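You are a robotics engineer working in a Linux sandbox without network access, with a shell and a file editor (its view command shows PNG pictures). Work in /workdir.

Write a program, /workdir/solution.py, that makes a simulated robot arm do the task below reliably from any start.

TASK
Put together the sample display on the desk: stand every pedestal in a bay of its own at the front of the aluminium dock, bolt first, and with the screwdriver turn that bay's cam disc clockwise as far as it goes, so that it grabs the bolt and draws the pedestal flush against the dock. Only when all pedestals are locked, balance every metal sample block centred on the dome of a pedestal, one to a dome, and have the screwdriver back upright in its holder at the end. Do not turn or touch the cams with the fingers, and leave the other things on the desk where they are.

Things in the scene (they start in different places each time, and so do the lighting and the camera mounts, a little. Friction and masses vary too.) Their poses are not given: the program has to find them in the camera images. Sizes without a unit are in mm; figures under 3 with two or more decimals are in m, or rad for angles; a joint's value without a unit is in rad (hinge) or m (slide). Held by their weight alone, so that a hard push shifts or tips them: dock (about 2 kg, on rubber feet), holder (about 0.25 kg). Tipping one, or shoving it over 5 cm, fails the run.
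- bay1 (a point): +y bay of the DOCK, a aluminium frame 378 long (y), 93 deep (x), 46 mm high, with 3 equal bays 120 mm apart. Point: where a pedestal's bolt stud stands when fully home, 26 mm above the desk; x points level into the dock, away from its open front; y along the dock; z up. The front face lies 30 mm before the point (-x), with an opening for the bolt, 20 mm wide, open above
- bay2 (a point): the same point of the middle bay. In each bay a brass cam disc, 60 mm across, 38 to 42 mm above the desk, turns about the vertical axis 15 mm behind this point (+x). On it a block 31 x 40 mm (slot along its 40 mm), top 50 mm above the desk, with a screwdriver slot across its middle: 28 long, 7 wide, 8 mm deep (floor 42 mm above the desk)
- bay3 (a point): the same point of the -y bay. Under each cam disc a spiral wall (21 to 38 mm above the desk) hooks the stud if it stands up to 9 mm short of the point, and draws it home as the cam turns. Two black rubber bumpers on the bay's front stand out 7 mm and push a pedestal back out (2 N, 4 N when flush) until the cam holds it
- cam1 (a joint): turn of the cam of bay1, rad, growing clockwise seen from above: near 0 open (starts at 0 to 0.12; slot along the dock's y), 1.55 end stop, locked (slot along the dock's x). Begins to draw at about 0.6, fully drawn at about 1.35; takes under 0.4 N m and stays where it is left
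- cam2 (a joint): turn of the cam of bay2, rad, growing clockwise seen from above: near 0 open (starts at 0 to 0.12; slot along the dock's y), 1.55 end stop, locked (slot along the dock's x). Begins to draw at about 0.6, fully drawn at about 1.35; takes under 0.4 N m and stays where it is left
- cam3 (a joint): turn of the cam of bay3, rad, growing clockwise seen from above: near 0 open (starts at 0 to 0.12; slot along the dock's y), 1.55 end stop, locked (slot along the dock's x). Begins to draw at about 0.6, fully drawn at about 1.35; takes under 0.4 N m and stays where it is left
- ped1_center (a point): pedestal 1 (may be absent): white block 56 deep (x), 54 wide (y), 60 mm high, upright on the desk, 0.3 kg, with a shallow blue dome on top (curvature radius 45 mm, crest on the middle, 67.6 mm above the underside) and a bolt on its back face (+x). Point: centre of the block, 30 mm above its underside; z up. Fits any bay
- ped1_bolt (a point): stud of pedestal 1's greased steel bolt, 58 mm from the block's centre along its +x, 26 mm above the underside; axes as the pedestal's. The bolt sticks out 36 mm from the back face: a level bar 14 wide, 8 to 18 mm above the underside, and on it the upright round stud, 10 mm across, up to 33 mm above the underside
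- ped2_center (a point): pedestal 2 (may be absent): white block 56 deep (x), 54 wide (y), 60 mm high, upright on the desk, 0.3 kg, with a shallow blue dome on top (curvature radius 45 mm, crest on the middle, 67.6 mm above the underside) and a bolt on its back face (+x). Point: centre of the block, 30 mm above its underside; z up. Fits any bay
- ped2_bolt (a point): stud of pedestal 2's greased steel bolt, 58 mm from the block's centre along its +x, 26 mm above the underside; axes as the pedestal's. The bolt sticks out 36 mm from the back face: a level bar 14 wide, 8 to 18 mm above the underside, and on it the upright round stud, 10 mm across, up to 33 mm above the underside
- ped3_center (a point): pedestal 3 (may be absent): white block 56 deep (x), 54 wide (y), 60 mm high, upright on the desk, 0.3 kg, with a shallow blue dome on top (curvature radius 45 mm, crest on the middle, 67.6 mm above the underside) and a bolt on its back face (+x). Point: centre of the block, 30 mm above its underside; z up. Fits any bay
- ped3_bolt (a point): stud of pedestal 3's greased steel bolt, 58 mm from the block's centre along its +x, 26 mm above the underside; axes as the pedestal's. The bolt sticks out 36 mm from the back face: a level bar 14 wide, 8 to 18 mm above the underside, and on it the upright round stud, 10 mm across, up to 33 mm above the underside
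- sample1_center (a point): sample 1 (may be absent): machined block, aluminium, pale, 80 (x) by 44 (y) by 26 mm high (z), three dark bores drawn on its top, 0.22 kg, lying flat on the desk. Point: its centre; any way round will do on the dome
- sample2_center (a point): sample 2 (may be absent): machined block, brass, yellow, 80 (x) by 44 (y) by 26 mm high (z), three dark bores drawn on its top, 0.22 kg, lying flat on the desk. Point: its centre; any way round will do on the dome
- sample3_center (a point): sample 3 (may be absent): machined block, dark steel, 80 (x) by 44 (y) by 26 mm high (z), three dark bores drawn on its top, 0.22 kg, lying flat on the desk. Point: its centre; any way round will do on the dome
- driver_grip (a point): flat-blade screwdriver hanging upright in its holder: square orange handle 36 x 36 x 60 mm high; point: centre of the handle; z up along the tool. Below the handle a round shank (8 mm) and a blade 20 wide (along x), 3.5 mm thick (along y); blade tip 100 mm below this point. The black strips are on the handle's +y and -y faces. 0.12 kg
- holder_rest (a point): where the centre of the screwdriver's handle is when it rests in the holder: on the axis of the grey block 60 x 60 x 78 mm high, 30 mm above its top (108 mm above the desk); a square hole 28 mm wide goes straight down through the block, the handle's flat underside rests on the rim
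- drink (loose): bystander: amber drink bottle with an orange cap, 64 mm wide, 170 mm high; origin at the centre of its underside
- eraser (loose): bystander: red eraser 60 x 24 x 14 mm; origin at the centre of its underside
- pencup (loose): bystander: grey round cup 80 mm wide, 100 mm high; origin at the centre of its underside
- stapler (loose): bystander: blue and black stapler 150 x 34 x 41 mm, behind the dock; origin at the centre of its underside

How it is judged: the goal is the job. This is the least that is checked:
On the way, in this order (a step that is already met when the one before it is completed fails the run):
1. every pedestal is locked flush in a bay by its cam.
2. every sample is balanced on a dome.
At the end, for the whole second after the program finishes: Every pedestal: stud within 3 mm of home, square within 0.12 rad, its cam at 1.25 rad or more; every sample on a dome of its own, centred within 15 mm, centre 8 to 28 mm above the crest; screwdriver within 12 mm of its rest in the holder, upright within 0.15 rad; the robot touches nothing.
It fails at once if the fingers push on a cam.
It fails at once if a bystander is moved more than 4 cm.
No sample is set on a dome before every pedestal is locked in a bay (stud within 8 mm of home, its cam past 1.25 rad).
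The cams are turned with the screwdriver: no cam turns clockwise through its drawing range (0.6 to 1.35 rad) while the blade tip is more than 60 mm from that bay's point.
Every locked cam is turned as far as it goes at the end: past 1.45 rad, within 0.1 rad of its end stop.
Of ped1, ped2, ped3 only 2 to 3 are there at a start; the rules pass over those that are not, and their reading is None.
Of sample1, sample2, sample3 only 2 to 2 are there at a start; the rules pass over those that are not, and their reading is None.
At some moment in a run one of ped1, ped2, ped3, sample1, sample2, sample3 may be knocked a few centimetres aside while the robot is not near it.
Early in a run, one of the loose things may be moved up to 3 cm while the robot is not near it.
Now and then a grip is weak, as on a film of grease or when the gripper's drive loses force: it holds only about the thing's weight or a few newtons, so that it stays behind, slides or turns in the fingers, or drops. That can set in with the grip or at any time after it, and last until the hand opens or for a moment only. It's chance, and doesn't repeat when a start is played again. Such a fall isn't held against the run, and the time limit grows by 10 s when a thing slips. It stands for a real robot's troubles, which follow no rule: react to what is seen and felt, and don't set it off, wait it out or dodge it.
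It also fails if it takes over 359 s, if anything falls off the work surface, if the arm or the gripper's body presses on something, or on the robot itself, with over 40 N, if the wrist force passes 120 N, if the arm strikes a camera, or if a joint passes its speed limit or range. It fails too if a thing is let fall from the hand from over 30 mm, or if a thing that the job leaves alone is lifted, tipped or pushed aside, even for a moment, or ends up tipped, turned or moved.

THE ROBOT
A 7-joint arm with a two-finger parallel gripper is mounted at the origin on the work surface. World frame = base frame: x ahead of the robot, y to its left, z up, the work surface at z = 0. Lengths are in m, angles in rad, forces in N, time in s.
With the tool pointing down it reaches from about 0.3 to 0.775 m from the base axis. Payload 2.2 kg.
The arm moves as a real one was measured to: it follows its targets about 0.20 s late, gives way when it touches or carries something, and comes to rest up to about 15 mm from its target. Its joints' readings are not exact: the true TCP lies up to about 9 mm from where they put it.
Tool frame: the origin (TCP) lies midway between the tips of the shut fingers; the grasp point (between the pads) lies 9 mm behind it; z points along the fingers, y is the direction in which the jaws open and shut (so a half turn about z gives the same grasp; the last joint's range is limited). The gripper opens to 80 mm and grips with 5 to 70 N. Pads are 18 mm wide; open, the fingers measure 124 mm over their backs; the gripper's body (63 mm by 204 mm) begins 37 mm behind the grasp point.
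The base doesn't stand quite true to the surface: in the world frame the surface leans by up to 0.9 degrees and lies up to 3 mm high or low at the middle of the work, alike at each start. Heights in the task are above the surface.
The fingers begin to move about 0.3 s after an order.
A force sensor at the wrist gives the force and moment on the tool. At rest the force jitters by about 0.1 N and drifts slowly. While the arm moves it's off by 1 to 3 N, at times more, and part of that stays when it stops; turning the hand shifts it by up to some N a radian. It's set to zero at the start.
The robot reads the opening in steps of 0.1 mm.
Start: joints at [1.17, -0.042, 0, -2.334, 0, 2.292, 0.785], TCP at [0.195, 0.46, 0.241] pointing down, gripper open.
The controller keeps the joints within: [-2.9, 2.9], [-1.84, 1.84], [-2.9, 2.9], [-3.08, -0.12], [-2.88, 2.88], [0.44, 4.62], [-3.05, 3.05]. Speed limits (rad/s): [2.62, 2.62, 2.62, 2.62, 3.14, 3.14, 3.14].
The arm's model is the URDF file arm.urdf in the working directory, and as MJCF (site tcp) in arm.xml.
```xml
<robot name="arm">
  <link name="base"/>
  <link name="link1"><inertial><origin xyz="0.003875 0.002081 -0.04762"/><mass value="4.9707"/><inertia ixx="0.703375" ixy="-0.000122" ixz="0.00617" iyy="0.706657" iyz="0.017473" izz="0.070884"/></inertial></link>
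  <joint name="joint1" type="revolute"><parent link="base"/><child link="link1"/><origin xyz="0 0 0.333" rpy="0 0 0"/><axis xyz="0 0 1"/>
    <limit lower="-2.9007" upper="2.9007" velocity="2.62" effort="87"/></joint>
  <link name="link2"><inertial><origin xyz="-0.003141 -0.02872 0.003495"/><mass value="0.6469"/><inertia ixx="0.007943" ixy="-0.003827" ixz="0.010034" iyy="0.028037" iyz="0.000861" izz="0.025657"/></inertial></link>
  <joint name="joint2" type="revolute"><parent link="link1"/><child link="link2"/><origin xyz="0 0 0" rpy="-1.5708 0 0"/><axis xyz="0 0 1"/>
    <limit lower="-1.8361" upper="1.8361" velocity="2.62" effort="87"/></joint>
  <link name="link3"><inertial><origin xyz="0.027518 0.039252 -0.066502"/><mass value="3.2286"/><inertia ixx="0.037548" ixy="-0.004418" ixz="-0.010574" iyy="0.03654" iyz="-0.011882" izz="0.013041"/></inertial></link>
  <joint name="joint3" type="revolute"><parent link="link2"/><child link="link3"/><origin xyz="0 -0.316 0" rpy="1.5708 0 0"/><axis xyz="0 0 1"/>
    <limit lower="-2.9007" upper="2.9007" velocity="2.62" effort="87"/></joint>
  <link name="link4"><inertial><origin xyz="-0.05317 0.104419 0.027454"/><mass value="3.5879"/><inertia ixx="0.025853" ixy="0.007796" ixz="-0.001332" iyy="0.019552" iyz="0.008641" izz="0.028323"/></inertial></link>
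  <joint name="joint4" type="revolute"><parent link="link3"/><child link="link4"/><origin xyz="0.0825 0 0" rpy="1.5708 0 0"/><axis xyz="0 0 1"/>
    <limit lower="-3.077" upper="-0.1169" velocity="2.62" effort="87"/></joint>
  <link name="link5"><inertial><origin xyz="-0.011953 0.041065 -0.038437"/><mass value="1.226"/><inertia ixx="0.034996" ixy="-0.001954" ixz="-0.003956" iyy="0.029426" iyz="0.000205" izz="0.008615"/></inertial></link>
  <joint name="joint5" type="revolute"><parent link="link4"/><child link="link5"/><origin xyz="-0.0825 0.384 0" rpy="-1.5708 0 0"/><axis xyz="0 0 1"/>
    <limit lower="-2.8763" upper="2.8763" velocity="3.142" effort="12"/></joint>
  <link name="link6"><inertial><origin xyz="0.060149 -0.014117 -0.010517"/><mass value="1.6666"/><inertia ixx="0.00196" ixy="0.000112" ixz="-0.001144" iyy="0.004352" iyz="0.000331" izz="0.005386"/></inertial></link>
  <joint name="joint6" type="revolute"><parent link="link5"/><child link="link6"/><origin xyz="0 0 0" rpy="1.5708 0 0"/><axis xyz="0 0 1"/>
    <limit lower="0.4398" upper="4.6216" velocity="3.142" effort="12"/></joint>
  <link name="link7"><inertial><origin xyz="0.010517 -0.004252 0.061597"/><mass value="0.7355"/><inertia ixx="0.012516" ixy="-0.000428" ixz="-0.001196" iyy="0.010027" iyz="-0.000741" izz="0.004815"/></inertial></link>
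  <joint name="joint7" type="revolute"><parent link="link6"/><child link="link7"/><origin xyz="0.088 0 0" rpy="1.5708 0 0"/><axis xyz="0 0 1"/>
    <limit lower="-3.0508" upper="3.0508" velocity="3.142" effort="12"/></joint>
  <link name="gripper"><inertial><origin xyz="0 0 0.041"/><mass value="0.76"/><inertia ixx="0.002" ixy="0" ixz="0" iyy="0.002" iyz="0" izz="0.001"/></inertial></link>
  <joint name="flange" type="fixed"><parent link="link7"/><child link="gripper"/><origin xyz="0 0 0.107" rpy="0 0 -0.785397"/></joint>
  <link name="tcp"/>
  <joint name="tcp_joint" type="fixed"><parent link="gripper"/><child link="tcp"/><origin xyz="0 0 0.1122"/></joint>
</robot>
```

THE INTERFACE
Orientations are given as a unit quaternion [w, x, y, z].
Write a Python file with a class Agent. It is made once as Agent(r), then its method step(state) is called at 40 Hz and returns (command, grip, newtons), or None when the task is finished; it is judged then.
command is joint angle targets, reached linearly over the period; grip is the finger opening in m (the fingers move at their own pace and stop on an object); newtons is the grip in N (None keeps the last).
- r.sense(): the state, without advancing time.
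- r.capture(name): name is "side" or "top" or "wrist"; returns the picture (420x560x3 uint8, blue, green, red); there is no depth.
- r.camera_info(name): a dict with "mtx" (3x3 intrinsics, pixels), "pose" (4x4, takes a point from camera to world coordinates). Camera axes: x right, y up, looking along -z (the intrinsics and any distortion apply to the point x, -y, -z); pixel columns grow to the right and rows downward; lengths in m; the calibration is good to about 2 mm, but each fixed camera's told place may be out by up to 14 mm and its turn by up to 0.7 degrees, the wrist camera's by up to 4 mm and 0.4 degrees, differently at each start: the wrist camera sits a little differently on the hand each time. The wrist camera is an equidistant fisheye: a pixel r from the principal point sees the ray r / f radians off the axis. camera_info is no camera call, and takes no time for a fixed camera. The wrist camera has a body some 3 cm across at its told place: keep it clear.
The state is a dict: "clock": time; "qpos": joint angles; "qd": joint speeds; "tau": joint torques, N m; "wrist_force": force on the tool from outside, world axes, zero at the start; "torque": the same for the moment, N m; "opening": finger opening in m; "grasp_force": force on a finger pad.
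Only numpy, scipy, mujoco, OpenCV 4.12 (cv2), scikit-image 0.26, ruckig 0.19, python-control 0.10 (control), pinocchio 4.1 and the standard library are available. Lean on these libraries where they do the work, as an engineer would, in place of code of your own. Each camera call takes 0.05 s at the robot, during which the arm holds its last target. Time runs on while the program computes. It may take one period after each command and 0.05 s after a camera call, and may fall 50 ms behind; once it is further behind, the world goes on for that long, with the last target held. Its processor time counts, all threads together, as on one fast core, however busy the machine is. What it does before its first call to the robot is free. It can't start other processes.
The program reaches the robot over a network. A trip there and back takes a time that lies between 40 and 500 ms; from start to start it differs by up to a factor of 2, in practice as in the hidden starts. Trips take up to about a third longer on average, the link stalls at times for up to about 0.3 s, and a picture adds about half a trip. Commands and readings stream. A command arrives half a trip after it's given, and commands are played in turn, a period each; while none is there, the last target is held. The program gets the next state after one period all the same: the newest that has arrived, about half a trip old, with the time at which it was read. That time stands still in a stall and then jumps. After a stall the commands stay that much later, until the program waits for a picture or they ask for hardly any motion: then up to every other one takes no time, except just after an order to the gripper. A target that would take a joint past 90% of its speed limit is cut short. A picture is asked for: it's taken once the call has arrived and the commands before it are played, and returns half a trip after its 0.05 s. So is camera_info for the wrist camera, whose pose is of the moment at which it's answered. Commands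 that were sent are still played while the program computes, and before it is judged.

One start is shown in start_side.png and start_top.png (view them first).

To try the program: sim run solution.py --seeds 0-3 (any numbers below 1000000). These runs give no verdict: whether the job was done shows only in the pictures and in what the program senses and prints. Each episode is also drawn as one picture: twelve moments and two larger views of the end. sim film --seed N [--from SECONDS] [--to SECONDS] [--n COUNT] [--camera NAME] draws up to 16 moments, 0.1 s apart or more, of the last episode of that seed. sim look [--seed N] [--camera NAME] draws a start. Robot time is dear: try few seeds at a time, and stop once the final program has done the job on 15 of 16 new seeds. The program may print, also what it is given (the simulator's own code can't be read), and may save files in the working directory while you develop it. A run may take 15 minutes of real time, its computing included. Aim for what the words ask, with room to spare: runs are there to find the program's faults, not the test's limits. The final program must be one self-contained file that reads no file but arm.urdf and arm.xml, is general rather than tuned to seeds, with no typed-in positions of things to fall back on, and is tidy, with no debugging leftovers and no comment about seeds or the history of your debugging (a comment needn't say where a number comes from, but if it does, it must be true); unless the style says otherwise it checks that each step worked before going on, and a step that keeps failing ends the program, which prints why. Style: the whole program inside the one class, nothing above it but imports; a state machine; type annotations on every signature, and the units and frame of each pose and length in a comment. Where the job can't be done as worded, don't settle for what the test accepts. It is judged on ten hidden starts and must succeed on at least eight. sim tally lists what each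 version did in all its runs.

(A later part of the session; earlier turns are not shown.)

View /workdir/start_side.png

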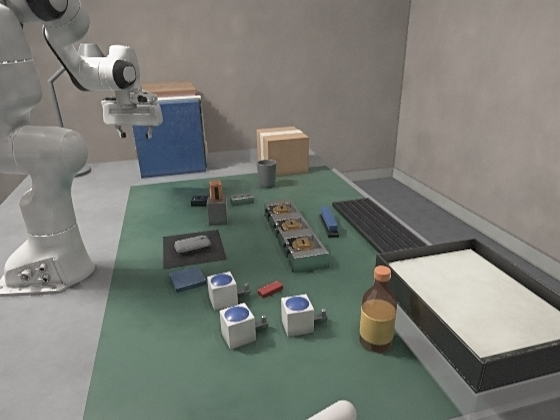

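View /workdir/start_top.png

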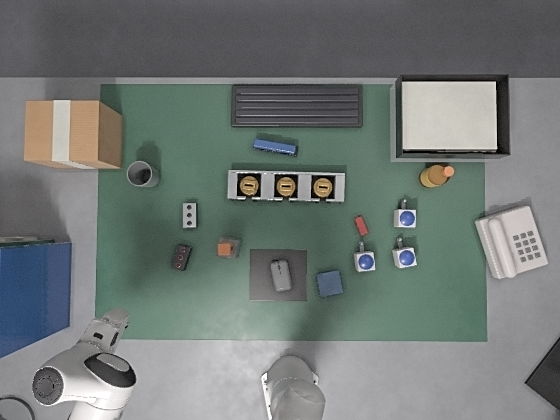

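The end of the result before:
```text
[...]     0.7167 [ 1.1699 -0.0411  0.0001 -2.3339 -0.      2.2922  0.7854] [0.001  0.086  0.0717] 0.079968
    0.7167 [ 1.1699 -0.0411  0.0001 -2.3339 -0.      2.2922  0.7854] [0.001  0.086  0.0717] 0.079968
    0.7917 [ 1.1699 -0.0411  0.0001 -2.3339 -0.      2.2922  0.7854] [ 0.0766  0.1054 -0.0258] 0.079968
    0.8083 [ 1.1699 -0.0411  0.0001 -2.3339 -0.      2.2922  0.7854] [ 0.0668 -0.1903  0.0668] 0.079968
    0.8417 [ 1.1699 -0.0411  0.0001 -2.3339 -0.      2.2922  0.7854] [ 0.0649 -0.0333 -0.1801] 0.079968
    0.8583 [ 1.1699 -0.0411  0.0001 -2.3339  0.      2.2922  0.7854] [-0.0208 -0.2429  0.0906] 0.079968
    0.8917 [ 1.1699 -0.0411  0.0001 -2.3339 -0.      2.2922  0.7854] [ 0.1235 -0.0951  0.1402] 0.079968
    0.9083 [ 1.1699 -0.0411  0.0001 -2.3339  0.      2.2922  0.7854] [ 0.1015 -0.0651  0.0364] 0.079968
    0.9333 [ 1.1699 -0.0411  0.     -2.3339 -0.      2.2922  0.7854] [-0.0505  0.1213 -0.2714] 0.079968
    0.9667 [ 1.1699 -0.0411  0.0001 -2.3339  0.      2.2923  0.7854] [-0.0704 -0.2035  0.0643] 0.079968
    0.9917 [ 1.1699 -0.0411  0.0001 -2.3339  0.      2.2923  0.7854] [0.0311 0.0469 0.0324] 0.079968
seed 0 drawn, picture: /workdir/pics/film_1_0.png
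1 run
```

```bash
cd /workdir; cat > dev/p1.py <<'E'
import numpy as np, cv2, mujoco, pickle
from scipy.spatial.transform import Rotation as Ro
np.set_printoptions(precision=4,suppress=True,linewidth=150)
class Agent:
    def __init__(s,r):
        s.r=r
        s.m=mujoco.MjModel.from_xml_path('arm.xml'); s.d=mujoco.MjData(s.m)
        s.st=r.sense(); s.q=np.array(s.st['qpos']); s.g=s.run(); s.log=[]; s.pics=[]; s.grip=.08
        s.bias=np.zeros(7); s.tag=''
    def fk(s,q):
        s.d.qpos[:]=q; mujoco.mj_kinematics(s.m,s.d); mujoco.mj_comPos(s.m,s.d)
        T=np.eye(4);T[:3,:3]=s.d.site_xmat[0].reshape(3,3);T[:3,3]=s.d.site_xpos[0]; return T
    def ik(s,p,yaw,q):
        R=Ro.from_euler('z',yaw).as_matrix()@np.diag([1,-1,-1.]); q=q.copy()
        for _ in range(8):
            T=s.fk(q); J=np.zeros((7,7)); a=np.zeros((3,7));b=np.zeros((3,7)); mujoco.mj_jacSite(s.m,s.d,a,b,0)
            J[:3]=a;J[3:6]=b;J[6,2]=1
            e=np.r_[p-T[:3,3],Ro.from_matrix(R@T[:3,:3].T).as_rotvec(),-q[2]]
            q+=np.linalg.solve(J.T@J+1e-6*np.eye(7),J.T@e)
            if np.abs(e).max()<1e-6:break
        return q
    def move(s,x,T):
        x=np.array(x,float);x0=s.x.copy();n=int(T*40)
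        for i in range(1,n+1):
            u=i/n;u=u**3*(10-15*u+6*u*u); s.x=x0+(x-x0)*u; s.q=s.ik(s.x[:3],s.x[3],s.q); yield
    def wait(s,T):
        for _ in range(int(T*40)): yield
    def snap(s,c='wrist'):
        im=s.r.capture(c); i=s.r.camera_info(c); st=s.r.sense()
        s.pics.append(dict(im=im,cam=c,info=i,q=st['qpos'],t=st['clock']))
        if c=='wrist':
            T=s.fk(st['qpos']); print(s.x,T[:3,3]-s.x[:3],(np.linalg.inv(T)@i['pose'])[:3,3],st['wrist_force'])
    def run(s):
        s.snap('top');s.snap('side')
        T=s.fk(s.q); s.x=np.r_[T[:3,3],1.17]
        for x,T in [([.42,.30,.2,0],2),([.45,.31,.1,0],1.5),([.35,.2,.22,0],1.5),([.35,.2,.17,0],1),([.35,.2,.17,1.],1.5),([.53,0,.22,0],2),([.53,0,.12,0],1),([.57,0,.16,1.57],2),([.57,0,.16,-1.57],3),([.5,-.12,.1,0],2),([.36,-.27,.2,0],2),([.35,-.35,.11,0],1.5)]:
            yield from s.move(x,T); yield from s.wait(1.); s.snap()
        yield from s.move([.47,0,.12,0],2); yield from s.wait(1.)
        s.tag='ramp'
        for ax in range(3):
            for sg in (1,-1):
                x0=s.x.copy()
                for i in range(80):
                    s.x=x0.copy(); s.x[ax]+=sg*.02*(i+1)/80; s.q=s.ik(s.x[:3],s.x[3],s.q); yield
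                yield from s.wait(.6)
        s.tag='grip'
        s.grip=0.04; yield from s.wait(1.5); s.snap(); s.grip=0; yield from s.wait(1.5); s.snap()
        s.tag='press'
        yield from s.move([.45,0.02,.02,0],2); yield from s.wait(.5)
        for i in range(400):
            s.x[2]-=.01/40; s.q=s.ik(s.x[:3],s.x[3],s.q); yield
            if s.st['wrist_force'][2]>20: break
        yield from s.wait(.7); s.snap()
        yield from s.move([.45,0.02,.05,0],2)
        pickle.dump((s.log,s.pics),open('data/p1.pkl','wb'))
    def step(s,st):
        s.st=st
        try: next(s.g)
        except StopIteration: return None
        s.log.append((dict(st),s.q.copy(),s.x.copy(),s.tag))
        return s.q,s.grip,20
E
sim run dev/p1.py --seeds 0; python -c "
import pickle,cv2,numpy as np
l,p=pickle.load(open('data/p1.pkl','rb'))
im=[x['im'] for x in p[2:]]
cv2.imwrite('m1.png',np.vstack([np.hstack(im[0:3]),np.hstack(im[3:6]),np.hstack(im[6:9])]))
cv2.imwrite('m2.png',np.vstack([np.hstack(im[9:12]),np.hstack(im[12:15])]))
"; python -c "import matplotlib; print(matplotlib.__version__)"
```

View /workdir/m1.png

View /workdir/m2.png

```text
seed 0: ran (70.77 s, 0.05 s of it while the program computed)
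  peaks (forces smoothed over 0.04 s; joint_speed as a share of its limit): {'wrist_N': 25.45, 'joint_speed': 0.62}
  printed:
    [0.42 0.3  0.2  0.  ] [-0.0056 -0.0054 -0.0012] [ 0.0794  0.0182 -0.092 ] [ 0.3893 -0.2257 -0.1843]
    [0.45 0.31 0.1  0.  ] [-0.0062 -0.0039 -0.0001] [ 0.0794  0.0182 -0.092 ] [ 0.3303 -0.5594 -0.2137]
    [0.35 0.2  0.22 0.  ] [ 0.0035  0.0048 -0.0049] [ 0.0794  0.0182 -0.092 ] [ 0.381  -0.1957  0.0366]
    [0.35 0.2  0.17 0.  ] [-0.003   0.001  -0.0004] [ 0.0794  0.0182 -0.092 ] [ 0.4973 -0.2493  0.0508]
    [0.35 0.2  0.17 1.  ] [-0.0023  0.0013 -0.0002] [ 0.0794  0.0182 -0.092 ] [ 0.0332  0.2587 -0.1392]
    [0.53 0.   0.22 0.  ] [-0.0035  0.0006 -0.0028] [ 0.0794  0.0182 -0.092 ] [ 0.4022 -0.2941  0.1784]
    [0.53 0.   0.12 0.  ] [-0.003   0.0004 -0.0026] [ 0.0794  0.0182 -0.092 ] [ 0.4474 -0.0659  0.1376]
    [0.57 0.   0.16 1.57] [-0.0032  0.0006 -0.0019] [ 0.0794  0.0182 -0.092 ] [-0.2219  0.3148 -0.    ]
    [ 0.57  0.    0.16 -1.57] [-0.0047  0.0005 -0.0025] [ 0.0794  0.0182 -0.092 ] [-0.0388 -0.9612  0.0253]
    [ 0.5  -0.12  0.1   0.  ] [0.0007 0.0018 0.0009] [ 0.0794  0.0182 -0.092 ] [ 0.5823 -0.3022  0.0907]
    [ 0.36 -0.27  0.2   0.  ] [ 0.0076 -0.0019 -0.0059] [ 0.0794  0.0182 -0.092 ] [ 0.3703 -0.3339  0.0409]
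    [ 0.35 -0.35  0.11  0.  ] [-0.0022  0.0066  0.0003] [ 0.0794  0.0182 -0.092 ] [ 0.2158 -0.1852  0.1341]
    [0.47 0.   0.12 0.  ] [-0.0005  0.0037  0.0009] [ 0.0794  0.0182 -0.092 ] [ 0.4188 -0.2346 -0.2173]
    [0.47 0.   0.12 0.  ] [-0.0005  0.0037  0.0009] [ 0.0794  0.0182 -0.092 ] [ 0.3635 -0.1526 -0.1129]
    [ 0.45   0.02  -0.021  0.   ] [-0.0059 -0.0033  0.0272] [ 0.0794  0.0182 -0.092 ] [-9.9016 -0.6009 23.6366]
seed 0 drawn, picture: /workdir/pics/film_2_0.png
1 run
3.11.2
```

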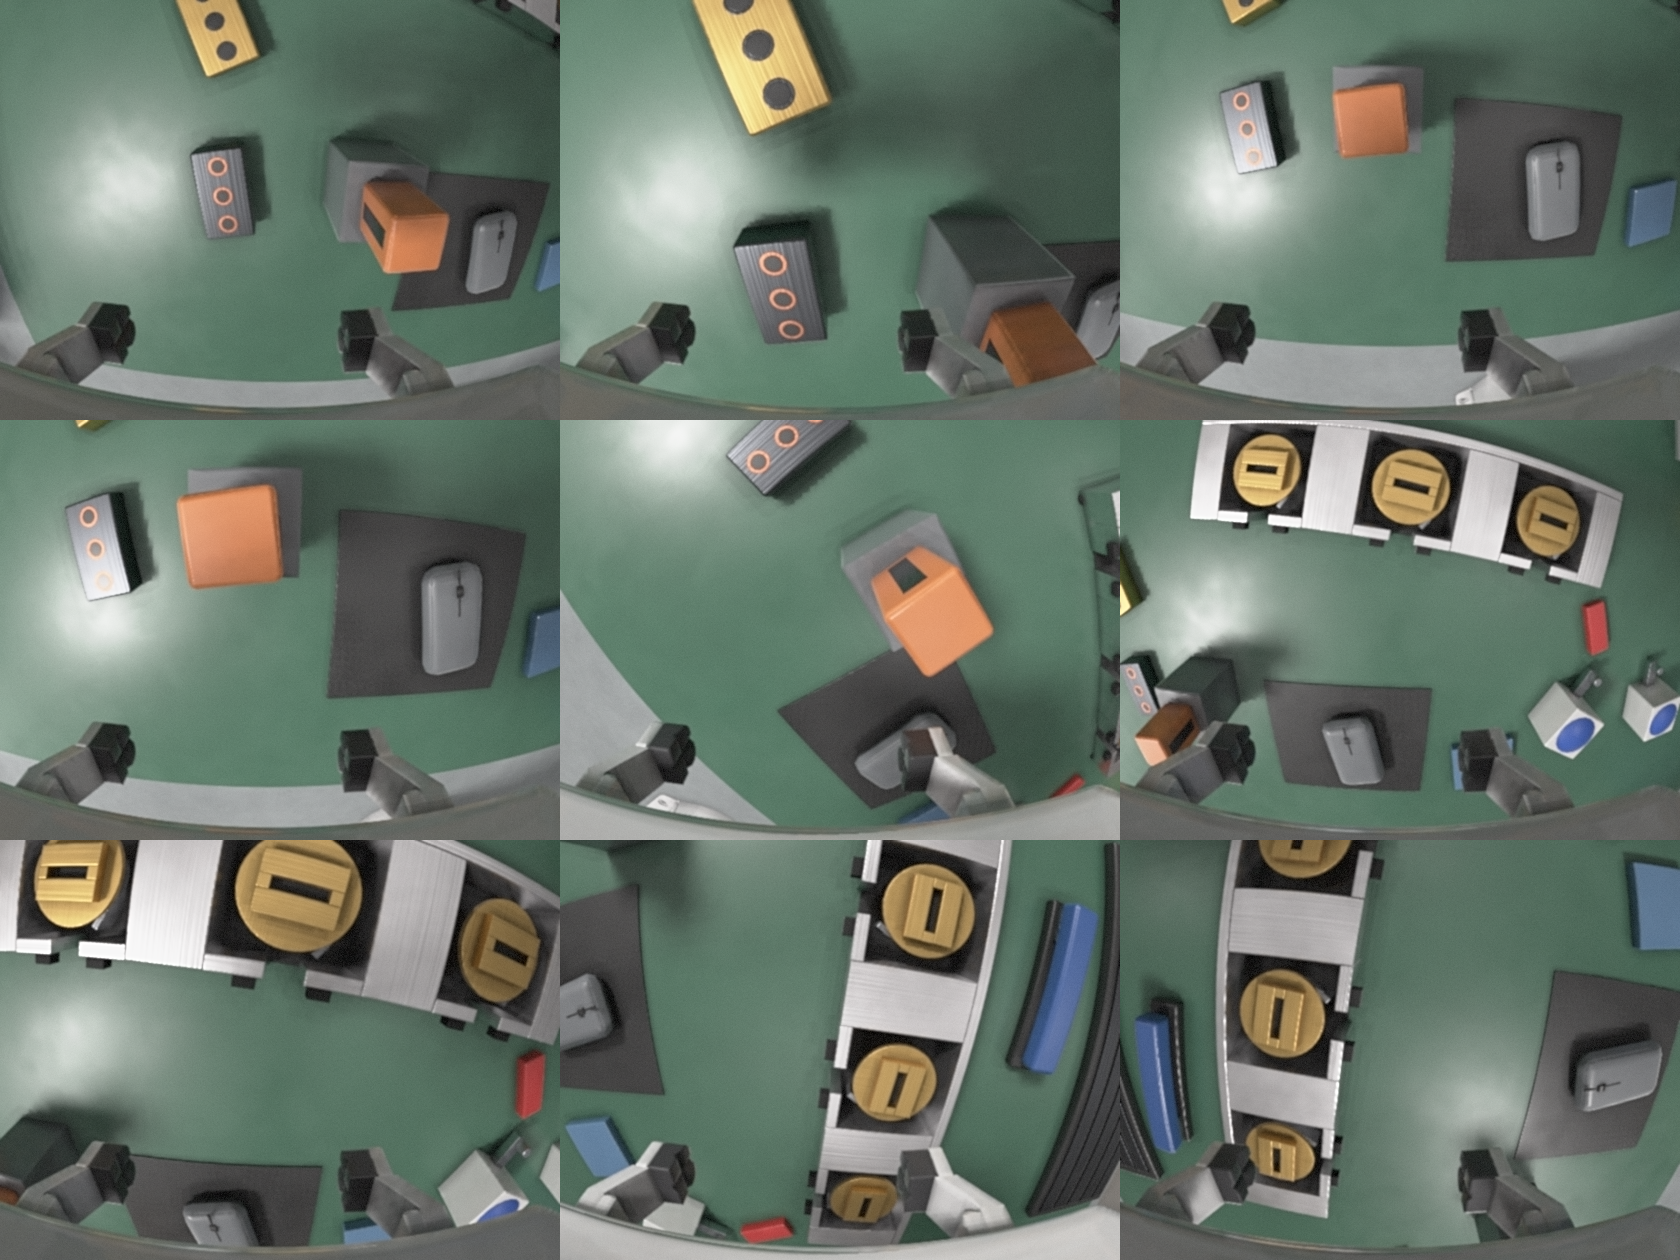

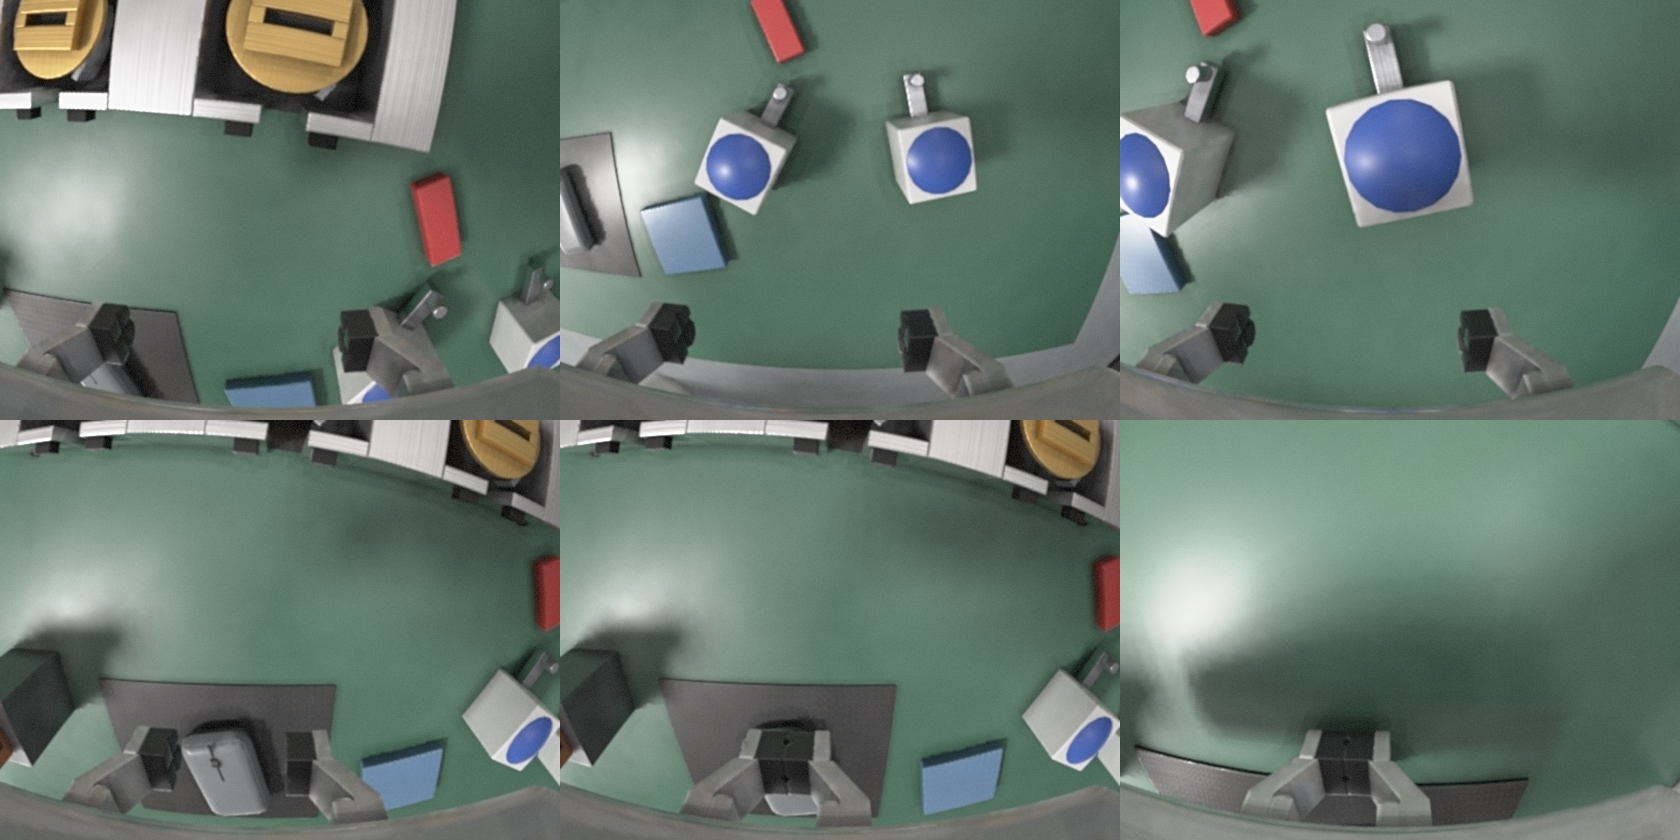

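```bash
cd /workdir; cat > dev/a1.py <<'E'
import pickle,numpy as np,mujoco,matplotlib; matplotlib.use('Agg'); import matplotlib.pyplot as P
l,p=pickle.load(open('data/p1.pkl','rb'))
m=mujoco.MjModel.from_xml_path('arm.xml'); d=mujoco.MjData(m)
def fk(q): d.qpos[:]=q; mujoco.mj_kinematics(m,d); return d.site_xpos[0].copy()
def gr(q): d.qpos[:]=q; mujoco.mj_forward(m,d); return d.qfrc_bias.copy()
t=np.array([a[0]['clock'] for a in l]);q=np.array([a[0]['qpos'] for a in l]);qc=np.array([a[1] for a in l]);x=np.array([a[2] for a in l]);F=np.array([a[0]['wrist_force'] for a in l]);M=np.array([a[0]['torque'] for a in l])
tau=np.array([a[0]['tau']-gr(a[0]['qpos']) for a in l])
X=np.array([fk(a) for a in q])
f,ax=P.subplots(6,1,figsize=(18,16))
ax[0].plot(t,(X-x[:,:3])*1e3);ax[0].set_ylim(-20,30);ax[0].grid()
ax[1].plot(t,q-qc);ax[1].set_ylim(-.05,.05);ax[1].legend(list('1234567'));ax[1].grid()
ax[2].plot(t,F);ax[2].set_ylim(-4,4);ax[3].plot(t,M);ax[3].set_ylim(-.4,.4)
k=np.array([a[3]=='ramp' for a in l]);ax[4].plot(t[k],(X[k]-x[k][0,:3])*1e3);ax[4].plot(t[k],(x[k,:3]-x[k][0,:3])*1e3,'--');ax[4].grid()
ax[5].plot(t,tau);ax[5].set_ylim(-4,4);ax[5].grid()
P.tight_layout();P.savefig('m1.png',dpi=90)
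k=[i for i,a in enumerate(l) if a[3]=='grip']
print([(round(t[i]-t[k[0]],2),round(l[i][0]['opening'],4)) for i in k[::4]])
E
python dev/a1.py
```

View /workdir/m1.png

```text
[(np.float64(0.0), 0.08), (np.float64(0.11), 0.08), (np.float64(0.21), 0.08), (np.float64(0.3), 0.08), (np.float64(0.41), 0.08), (np.float64(0.51), 0.0753), (np.float64(0.6), 0.0667), (np.float64(0.71), 0.056), (np.float64(0.8), 0.0468), (np.float64(0.91), 0.0408), (np.float64(1.01), 0.0401), (np.float64(1.1), 0.04), (np.float64(1.2), 0.04), (np.float64(1.31), 0.04), (np.float64(1.41), 0.04), (np.float64(1.51), 0.04), (np.float64(1.95), 0.04), (np.float64(2.03), 0.04), (np.float64(2.15), 0.04), (np.float64(2.25), 0.04), (np.float64(2.33), 0.0359), (np.float64(2.45), 0.0251), (np.float64(2.55), 0.0152), (np.float64(2.64), 0.006), (np.float64(2.75), 0.0006), (np.float64(2.84), 0.0004), (np.float64(2.95), 0.0004), (np.float64(3.04), 0.0004), (np.float64(3.14), 0.0004), (np.float64(3.25), 0.0004)]
```

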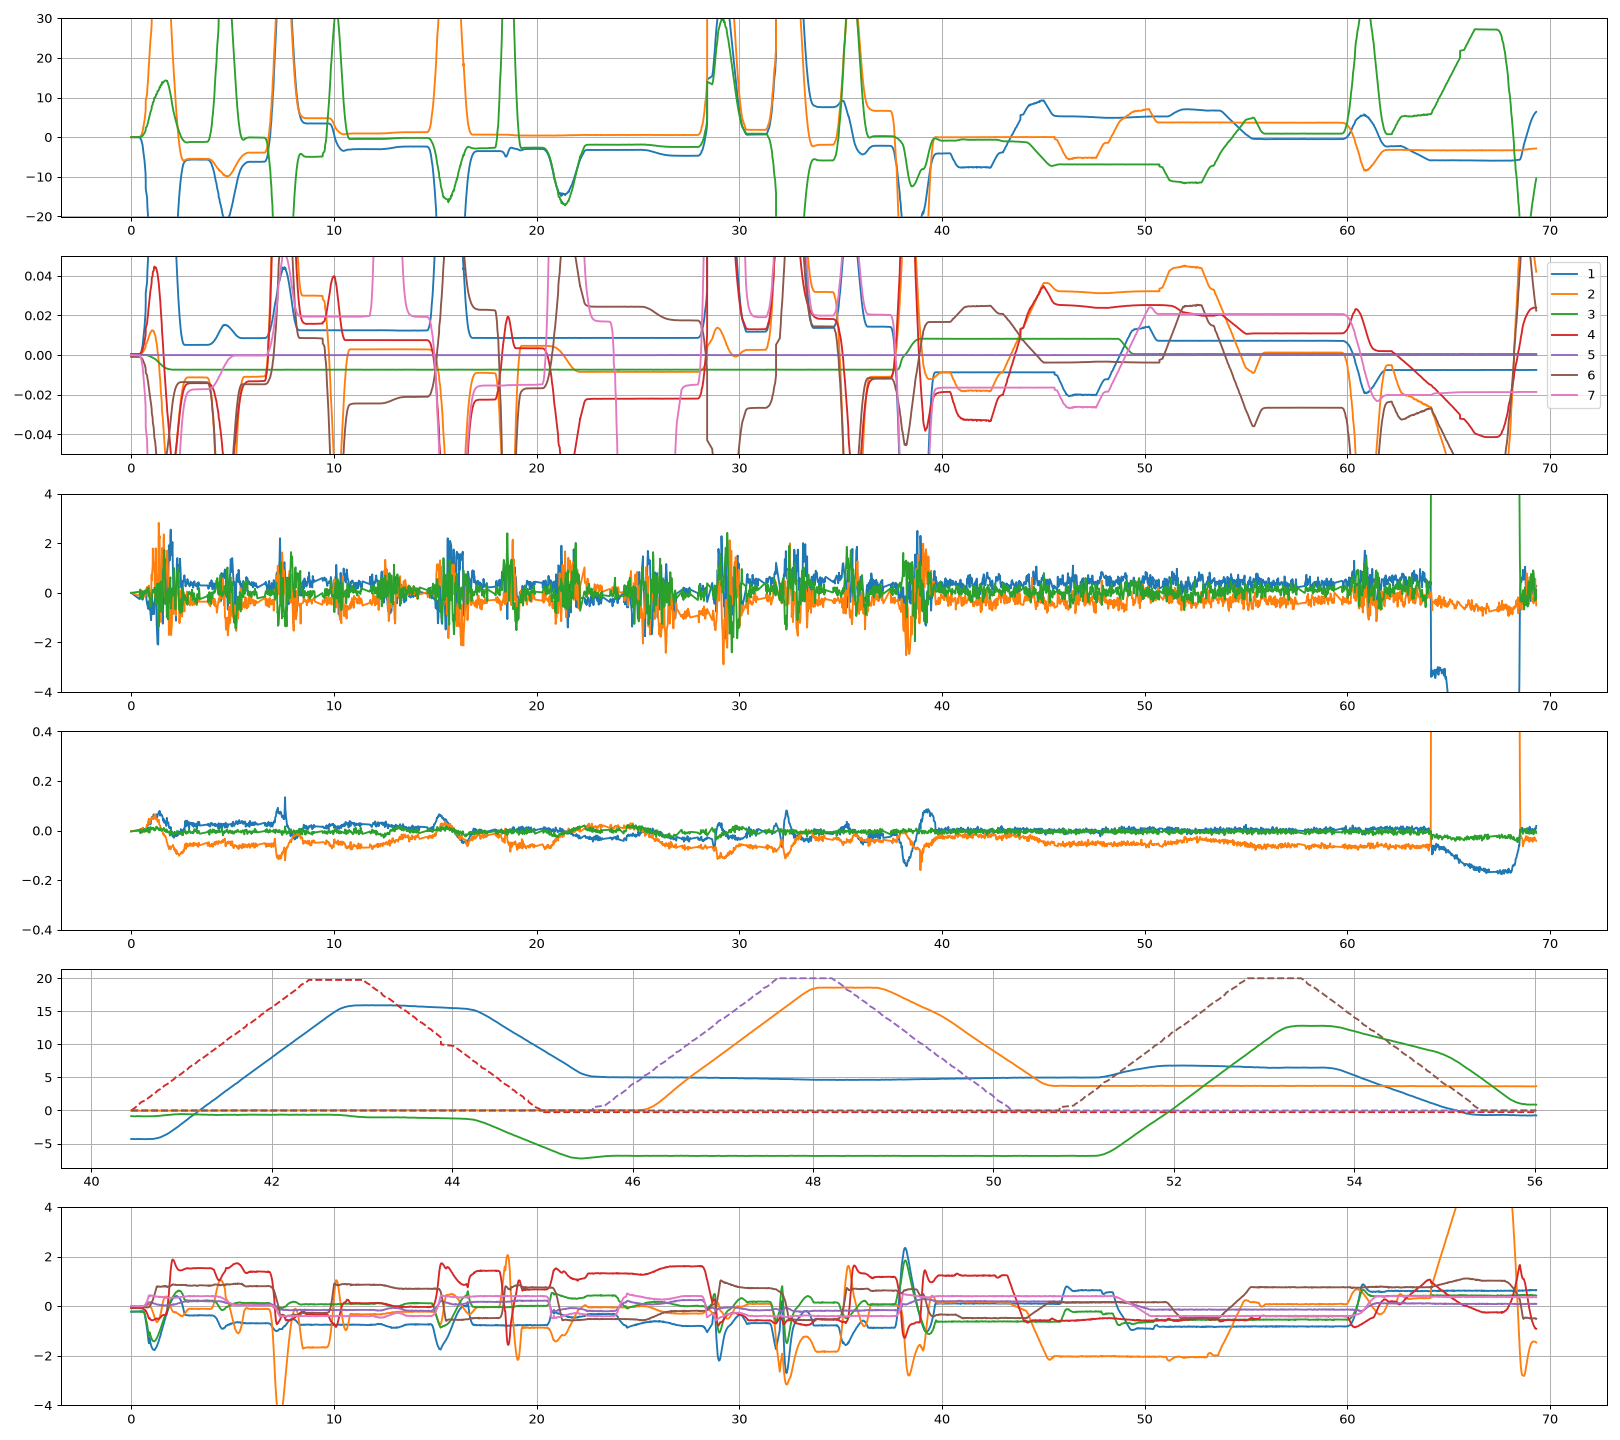

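```bash
cd /workdir; cat > dev/a2.py <<'E'
import pickle,numpy as np,mujoco,matplotlib; matplotlib.use('Agg'); import matplotlib.pyplot as P
from scipy.optimize import least_squares
np.set_printoptions(precision=3,suppress=True,linewidth=150)
l,p=pickle.load(open('data/p1.pkl','rb'))
m=mujoco.MjModel.from_xml_path('arm.xml'); d=mujoco.MjData(m)
def jg(q):
    d.qpos[:]=q; mujoco.mj_forward(m,d); a=np.zeros((3,7));b=np.zeros((3,7)); mujoco.mj_jacSite(m,d,a,b,0); return np.vstack([a,b]),d.qfrc_bias.copy()
t=np.array([a[0]['clock'] for a in l]);q=np.array([a[0]['qpos'] for a in l]);qc=np.array([a[1] for a in l]);qd=np.array([a[0]['qd'] for a in l])
JG=[jg(a) for a in q];J=np.array([a[0] for a in JG]);tau=np.array([a[0]['tau'] for a in l])-np.array([a[1] for a in JG])
still=np.array([i>15 and np.abs(qc[i]-qc[i-15]).max()<1e-6 and np.abs(qd[i]).max()<.02 for i in range(len(l))])
print(still.sum())
def KK(J,x,off):
    S=np.eye(6); 
    # shift reference point along world z by off
    S[0,4]=off;S[1,3]=-off
    Jf=S@J
    return np.diag(x[:7])+np.einsum('nai,a,naj->nij',Jf,x[7:13],Jf)
def res(x):
    return (np.einsum('nij,nj->ni',KK(J[still],x,x[13]),(qc-q)[still])+x[14:21]-tau[still]).ravel()
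x0=np.r_[40,30,50,25,35,25,10,750,750,750,15,15,15,.11,np.zeros(7)]
print(np.std(res(x0)))
s=least_squares(res,x0);print(s.x,res(s.x).reshape(-1,7).std(0))
f,ax=P.subplots(7,2,figsize=(18,16))
for j in range(7):
    ax[j,0].plot(qd[:2500,j],tau[:2500,j],'.',ms=2);ax[j,0].set_xlim(-.3,.3);ax[j,0].grid();ax[j,0].set_ylim(-3,3)
    ax[j,1].plot(t[still],res(s.x).reshape(-1,7)[:,j],'.')
P.tight_layout();P.savefig('m1.png',dpi=80)
E
python dev/a2.py
```

View /workdir/m1.png

```text
503
0.4448918358058969
[ 40.458  29.725  48.146  27.068 -22.948  24.87   10.544 361.255 353.132 397.652  15.038  13.601  13.906   0.1    -0.072   0.115  -0.045  -0.036
  -0.001  -0.05    0.005] [0.069 0.042 0.075 0.041 0.019 0.017 0.011]
```

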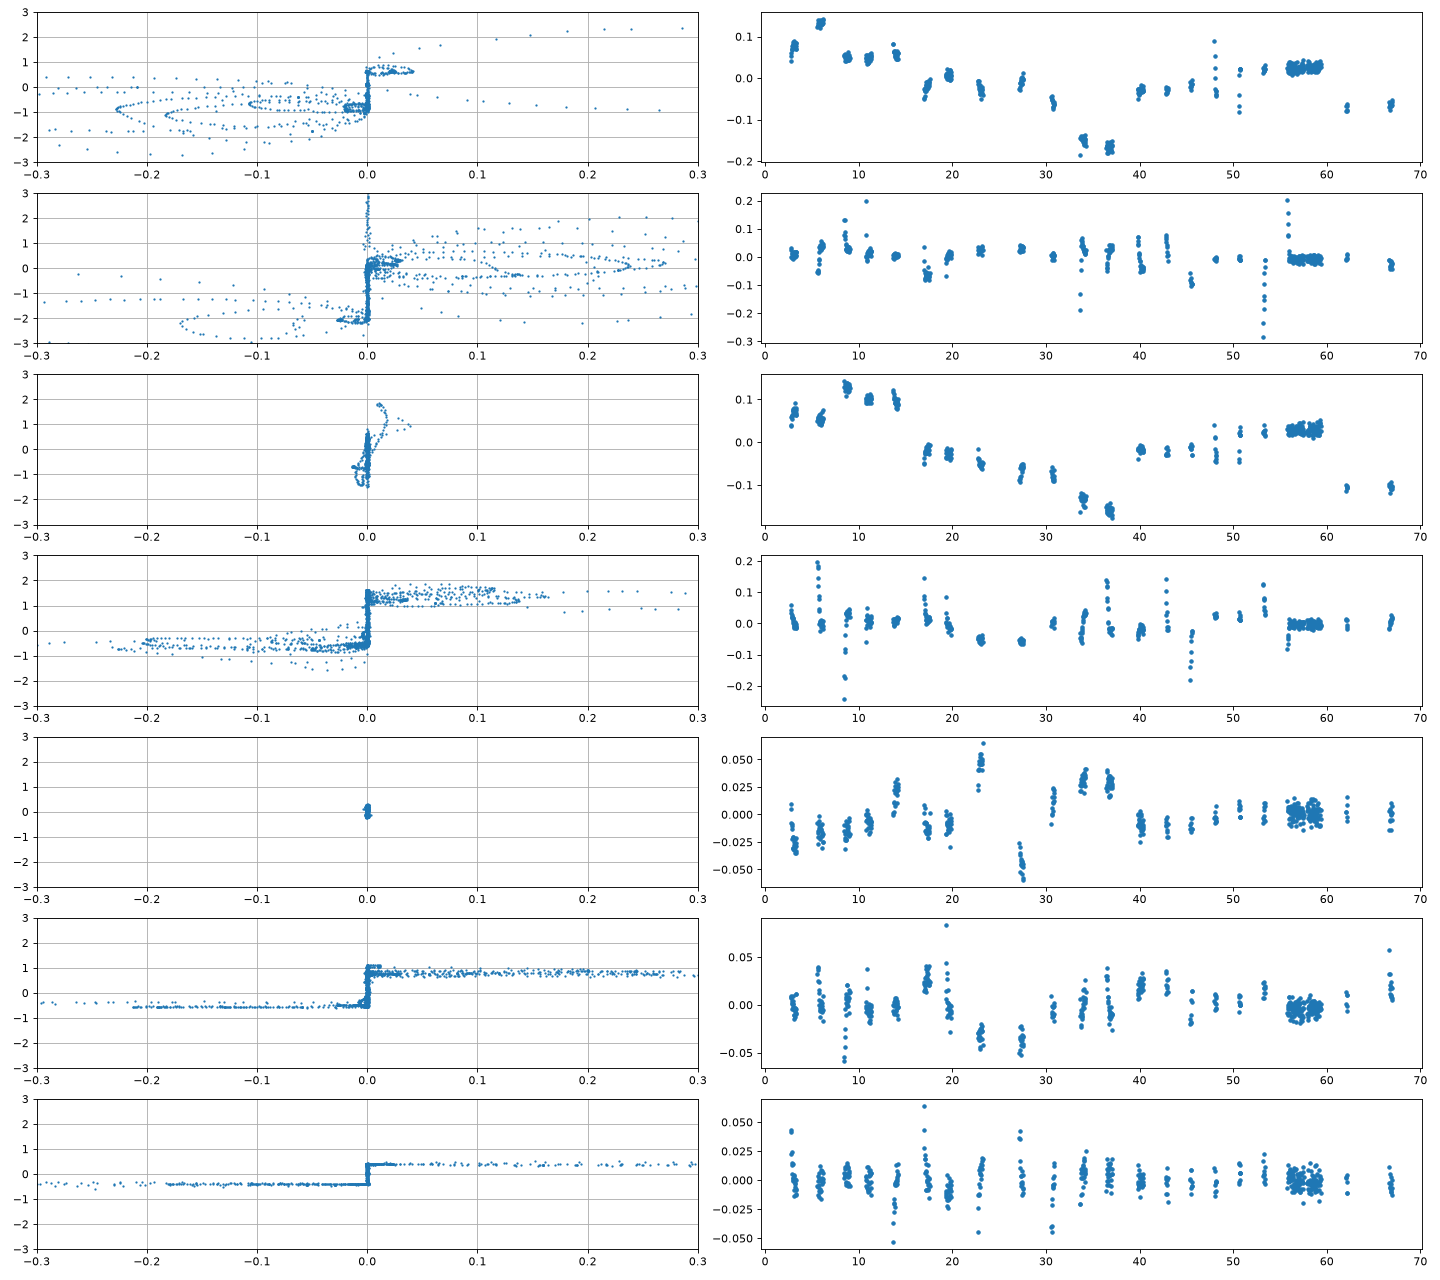

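```bash
cd /workdir; cat > dev/a3.py <<'E'
import pickle,cv2,numpy as np
l,p=pickle.load(open('data/p1.pkl','rb'))
def proj(v,P):
    T=v['info']['pose'];K=v['info']['mtx'];c=((P-T[:3,3])@T[:3,:3])*[1,-1,-1]
    r=np.hypot(c[...,0],c[...,1]);s=np.arctan2(r,c[...,2])/r if v['cam']=='wrist' else 1/c[...,2]
    return c[...,:2]*s[...,None]*K[0,0]+K[:2,2]
def rect(v,c,z,h,res):
    a=np.arange(-h,h,res);X,Y=np.meshgrid(c[0]-a,c[1]-a,indexing='ij');u=proj(v,np.dstack([X,Y,X*0+z])).astype('f')
    return cv2.remap(v['im'],u[...,0],u[...,1],cv2.INTER_CUBIC)
w=p[2:]
ims=[rect(w[6],(.6,0),.046,.075,.00025),rect(w[8],(.6,0),.046,.075,.00025),rect(w[9],(.58,-.12),.046,.075,.00025),rect(w[1],(.40,.33),.026,.075,.00025),rect(w[1],(.53,.34),.026,.075,.00025),rect(w[11],(.40,-.35),.06,.075,.00025)]
cv2.imwrite('m1.png',np.vstack([np.hstack(ims[:3]),np.hstack(ims[3:])]))
E
python dev/a3.py
```

View /workdir/m1.png

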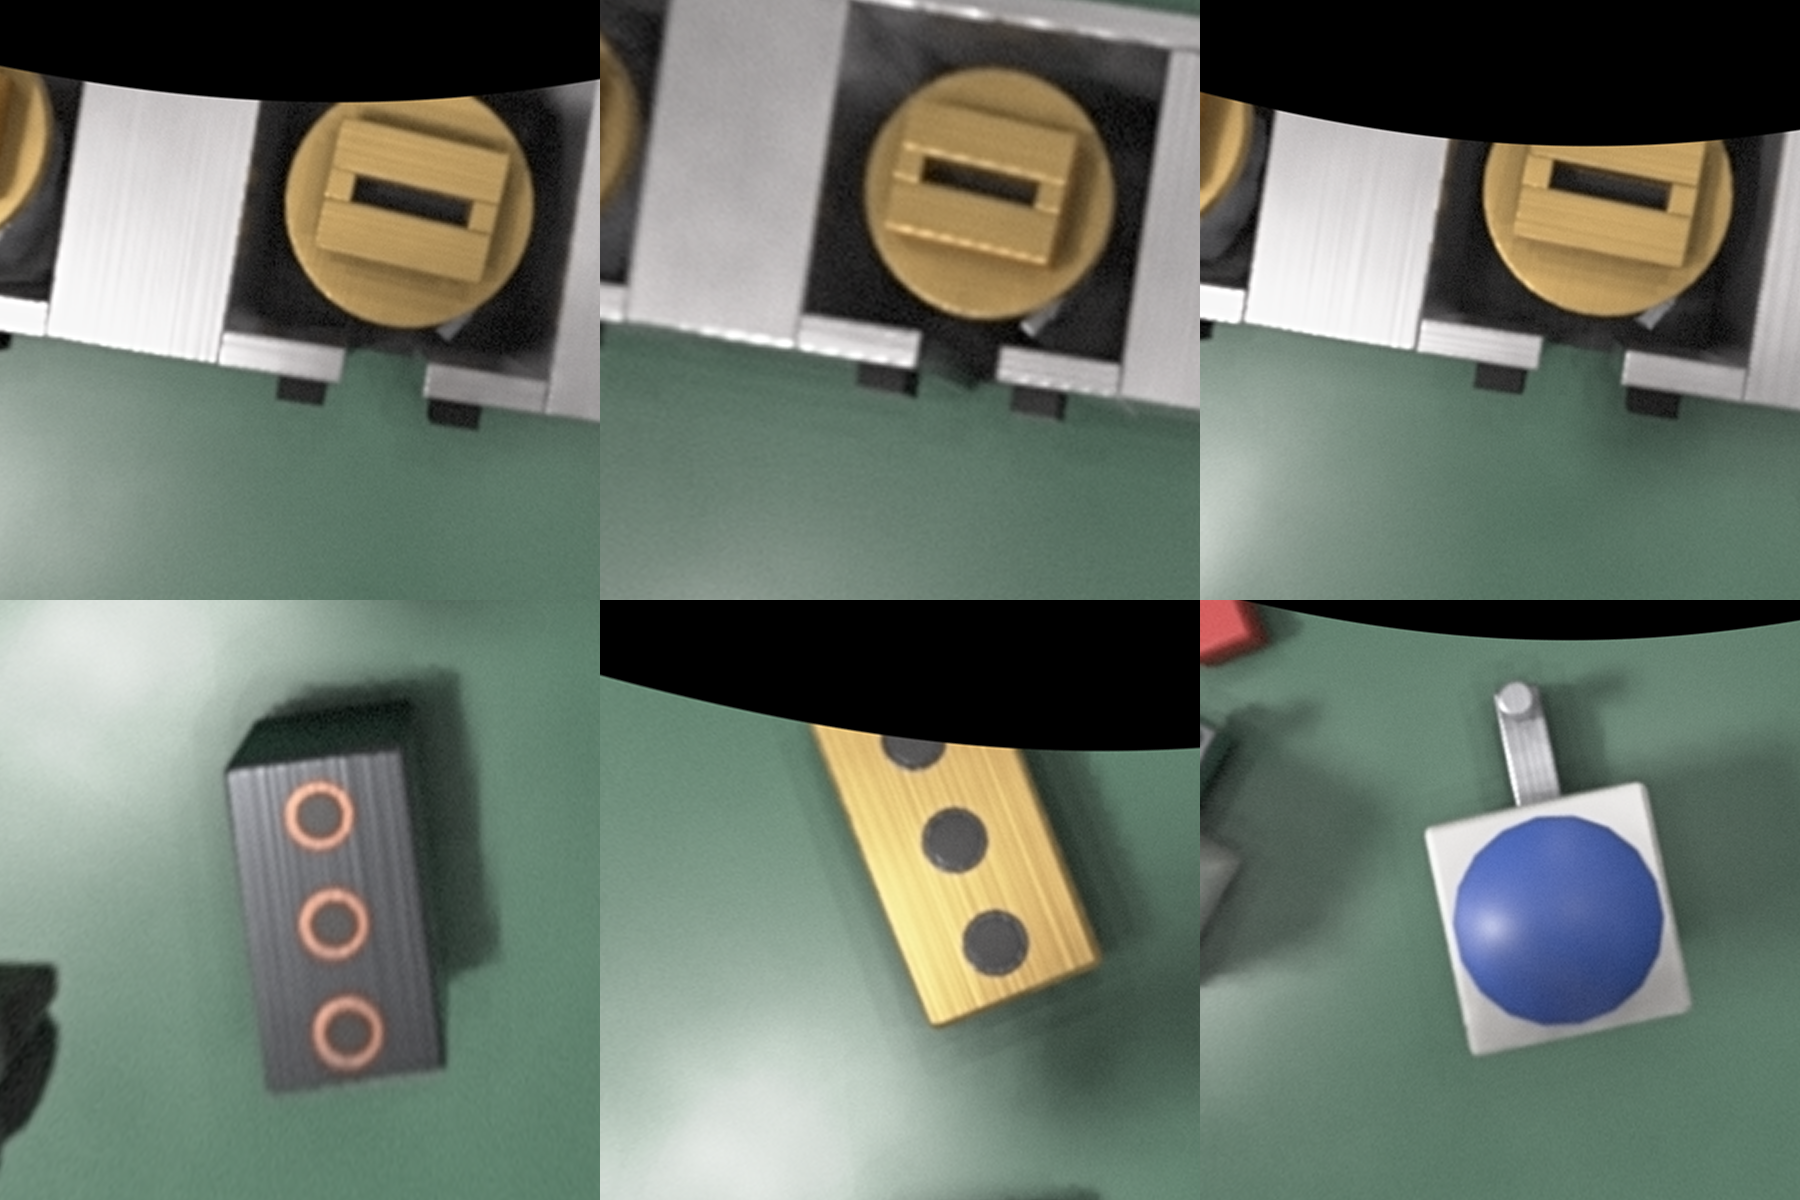

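```bash
cd /workdir; cat > dev/a4.py <<'E'
import pickle,numpy as np,mujoco
from scipy.optimize import least_squares
from scipy.signal import savgol_filter
np.set_printoptions(precision=3,suppress=True,linewidth=150)
l,p=pickle.load(open('data/p1.pkl','rb'))
m=mujoco.MjModel.from_xml_path('arm.xml'); d=mujoco.MjData(m)
t=np.array([a[0]['clock'] for a in l]);q=np.array([a[0]['qpos'] for a in l]);qc=np.array([a[1] for a in l]);qd=np.array([a[0]['qd'] for a in l]);ta=np.array([a[0]['tau'] for a in l])
def jg(q,v):
    d.qpos[:]=q; d.qvel[:]=v; mujoco.mj_forward(m,d); a=np.zeros((3,7));b=np.zeros((3,7)); mujoco.mj_jac(m,d,a,b,d.xpos[8],8); return np.vstack([a,b]),d.qfrc_bias.copy()
JG=[jg(a,b) for a,b in zip(q,qd)];J=np.array([a[0] for a in JG]);tau=ta-np.array([a[1] for a in JG])
gaps=np.where(np.diff(t)>.12)[0];print(gaps,np.diff(t)[gaps])
for a,b in zip(gaps[:-1],gaps[1:]):
  if b-a<60 or b-a>200: continue
  k=np.arange(a+1,b+1); t0=np.median(t[k]-.025*k)
  def res(x):
    c=np.array([np.interp(t[k]-x[0],t0+.025*np.arange(len(t)),qc[:,j]) for j in range(7)]).T
    K=np.diag([40,30,50,25,35,25,10])+np.einsum('nai,a,naj->nij',J[k],[400,400,400,15,15,15],J[k])
    D=np.diag([4,6,5,5,3,2,1])*x[1]+np.einsum('nai,a,naj->nij',J[k],np.r_[[37*x[2]]*3,[2*x[3]]*3],J[k])
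    return (np.einsum('nij,nj->ni',K,c-q[k])-np.einsum('nij,nj->ni',D,qd[k])-tau[k]).ravel()
  s=least_squares(lambda x:res([x[0],1,1,1]),[.1]);s2=least_squares(res,[.1,1,1,1]);print(a,s.x,np.std(s.fun),s2.x,np.std(s2.fun))
E
python dev/a4.py
```

```text
[   0  120  220  320  400  500  620  700  783  820  847  961  980 1009 1075 1100 1128 1220 1320 1582 1649 1857 2124 2184 2425 2476] [0.408 0.375 0.367 0.367 0.358 0.375 0.367 0.367 0.217 0.358 0.242 0.233 0.358 0.25  0.183 0.367 0.183 0.367 0.358 0.142 0.133 0.158 0.358 0.375
 0.2   0.358]
0 [0.239] 0.11726168055365152 [0.233 1.278 1.012 1.036] 0.09274292645298783
120 [0.23] 0.10522448928499131 [ 0.203  1.317  1.176 -0.824] 0.08146875670095009
220 [0.229] 0.19894098270172472 [0.216 1.336 0.716 1.345] 0.0811075722643572
320 [0.25] 0.08047203767628192 [0.245 1.216 0.968 0.494] 0.07545374580607127
400 [0.229] 0.07679164013069147 [0.224 1.101 3.253 1.036] 0.07349555877347869
500 [0.219] 0.10954422865553919 [0.208 1.188 1.091 1.077] 0.07867134426751819
620 [0.222] 0.11301925650449328 [0.211 1.215 1.099 0.089] 0.06595772182250563
700 [0.218] 0.08006599491043345 [0.212 1.205 1.097 1.013] 0.054377001597580056
847 [0.434] 0.12905694543200083 [ 0.426  1.272 -1.394  1.027] 0.10066069621548392
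1009 [0.452] 0.2119374585572023 [0.439 1.327 1.017 1.029] 0.18720803116200696
1128 [0.385] 0.30703913424954393 [0.373 1.348 1.032 0.423] 0.26391953897271836
1220 [0.236] 0.10171254315495006 [0.22  1.179 1.139 0.021] 0.07370071868142465
1582 [0.301] 0.06892068952069767 [0.311 2.823 0.027 0.107] 0.03832306581043907
2124 [0.1] 0.06393607303765556 [ 0.1   -2.935  0.691 -0.857] 0.0627325617382719
```

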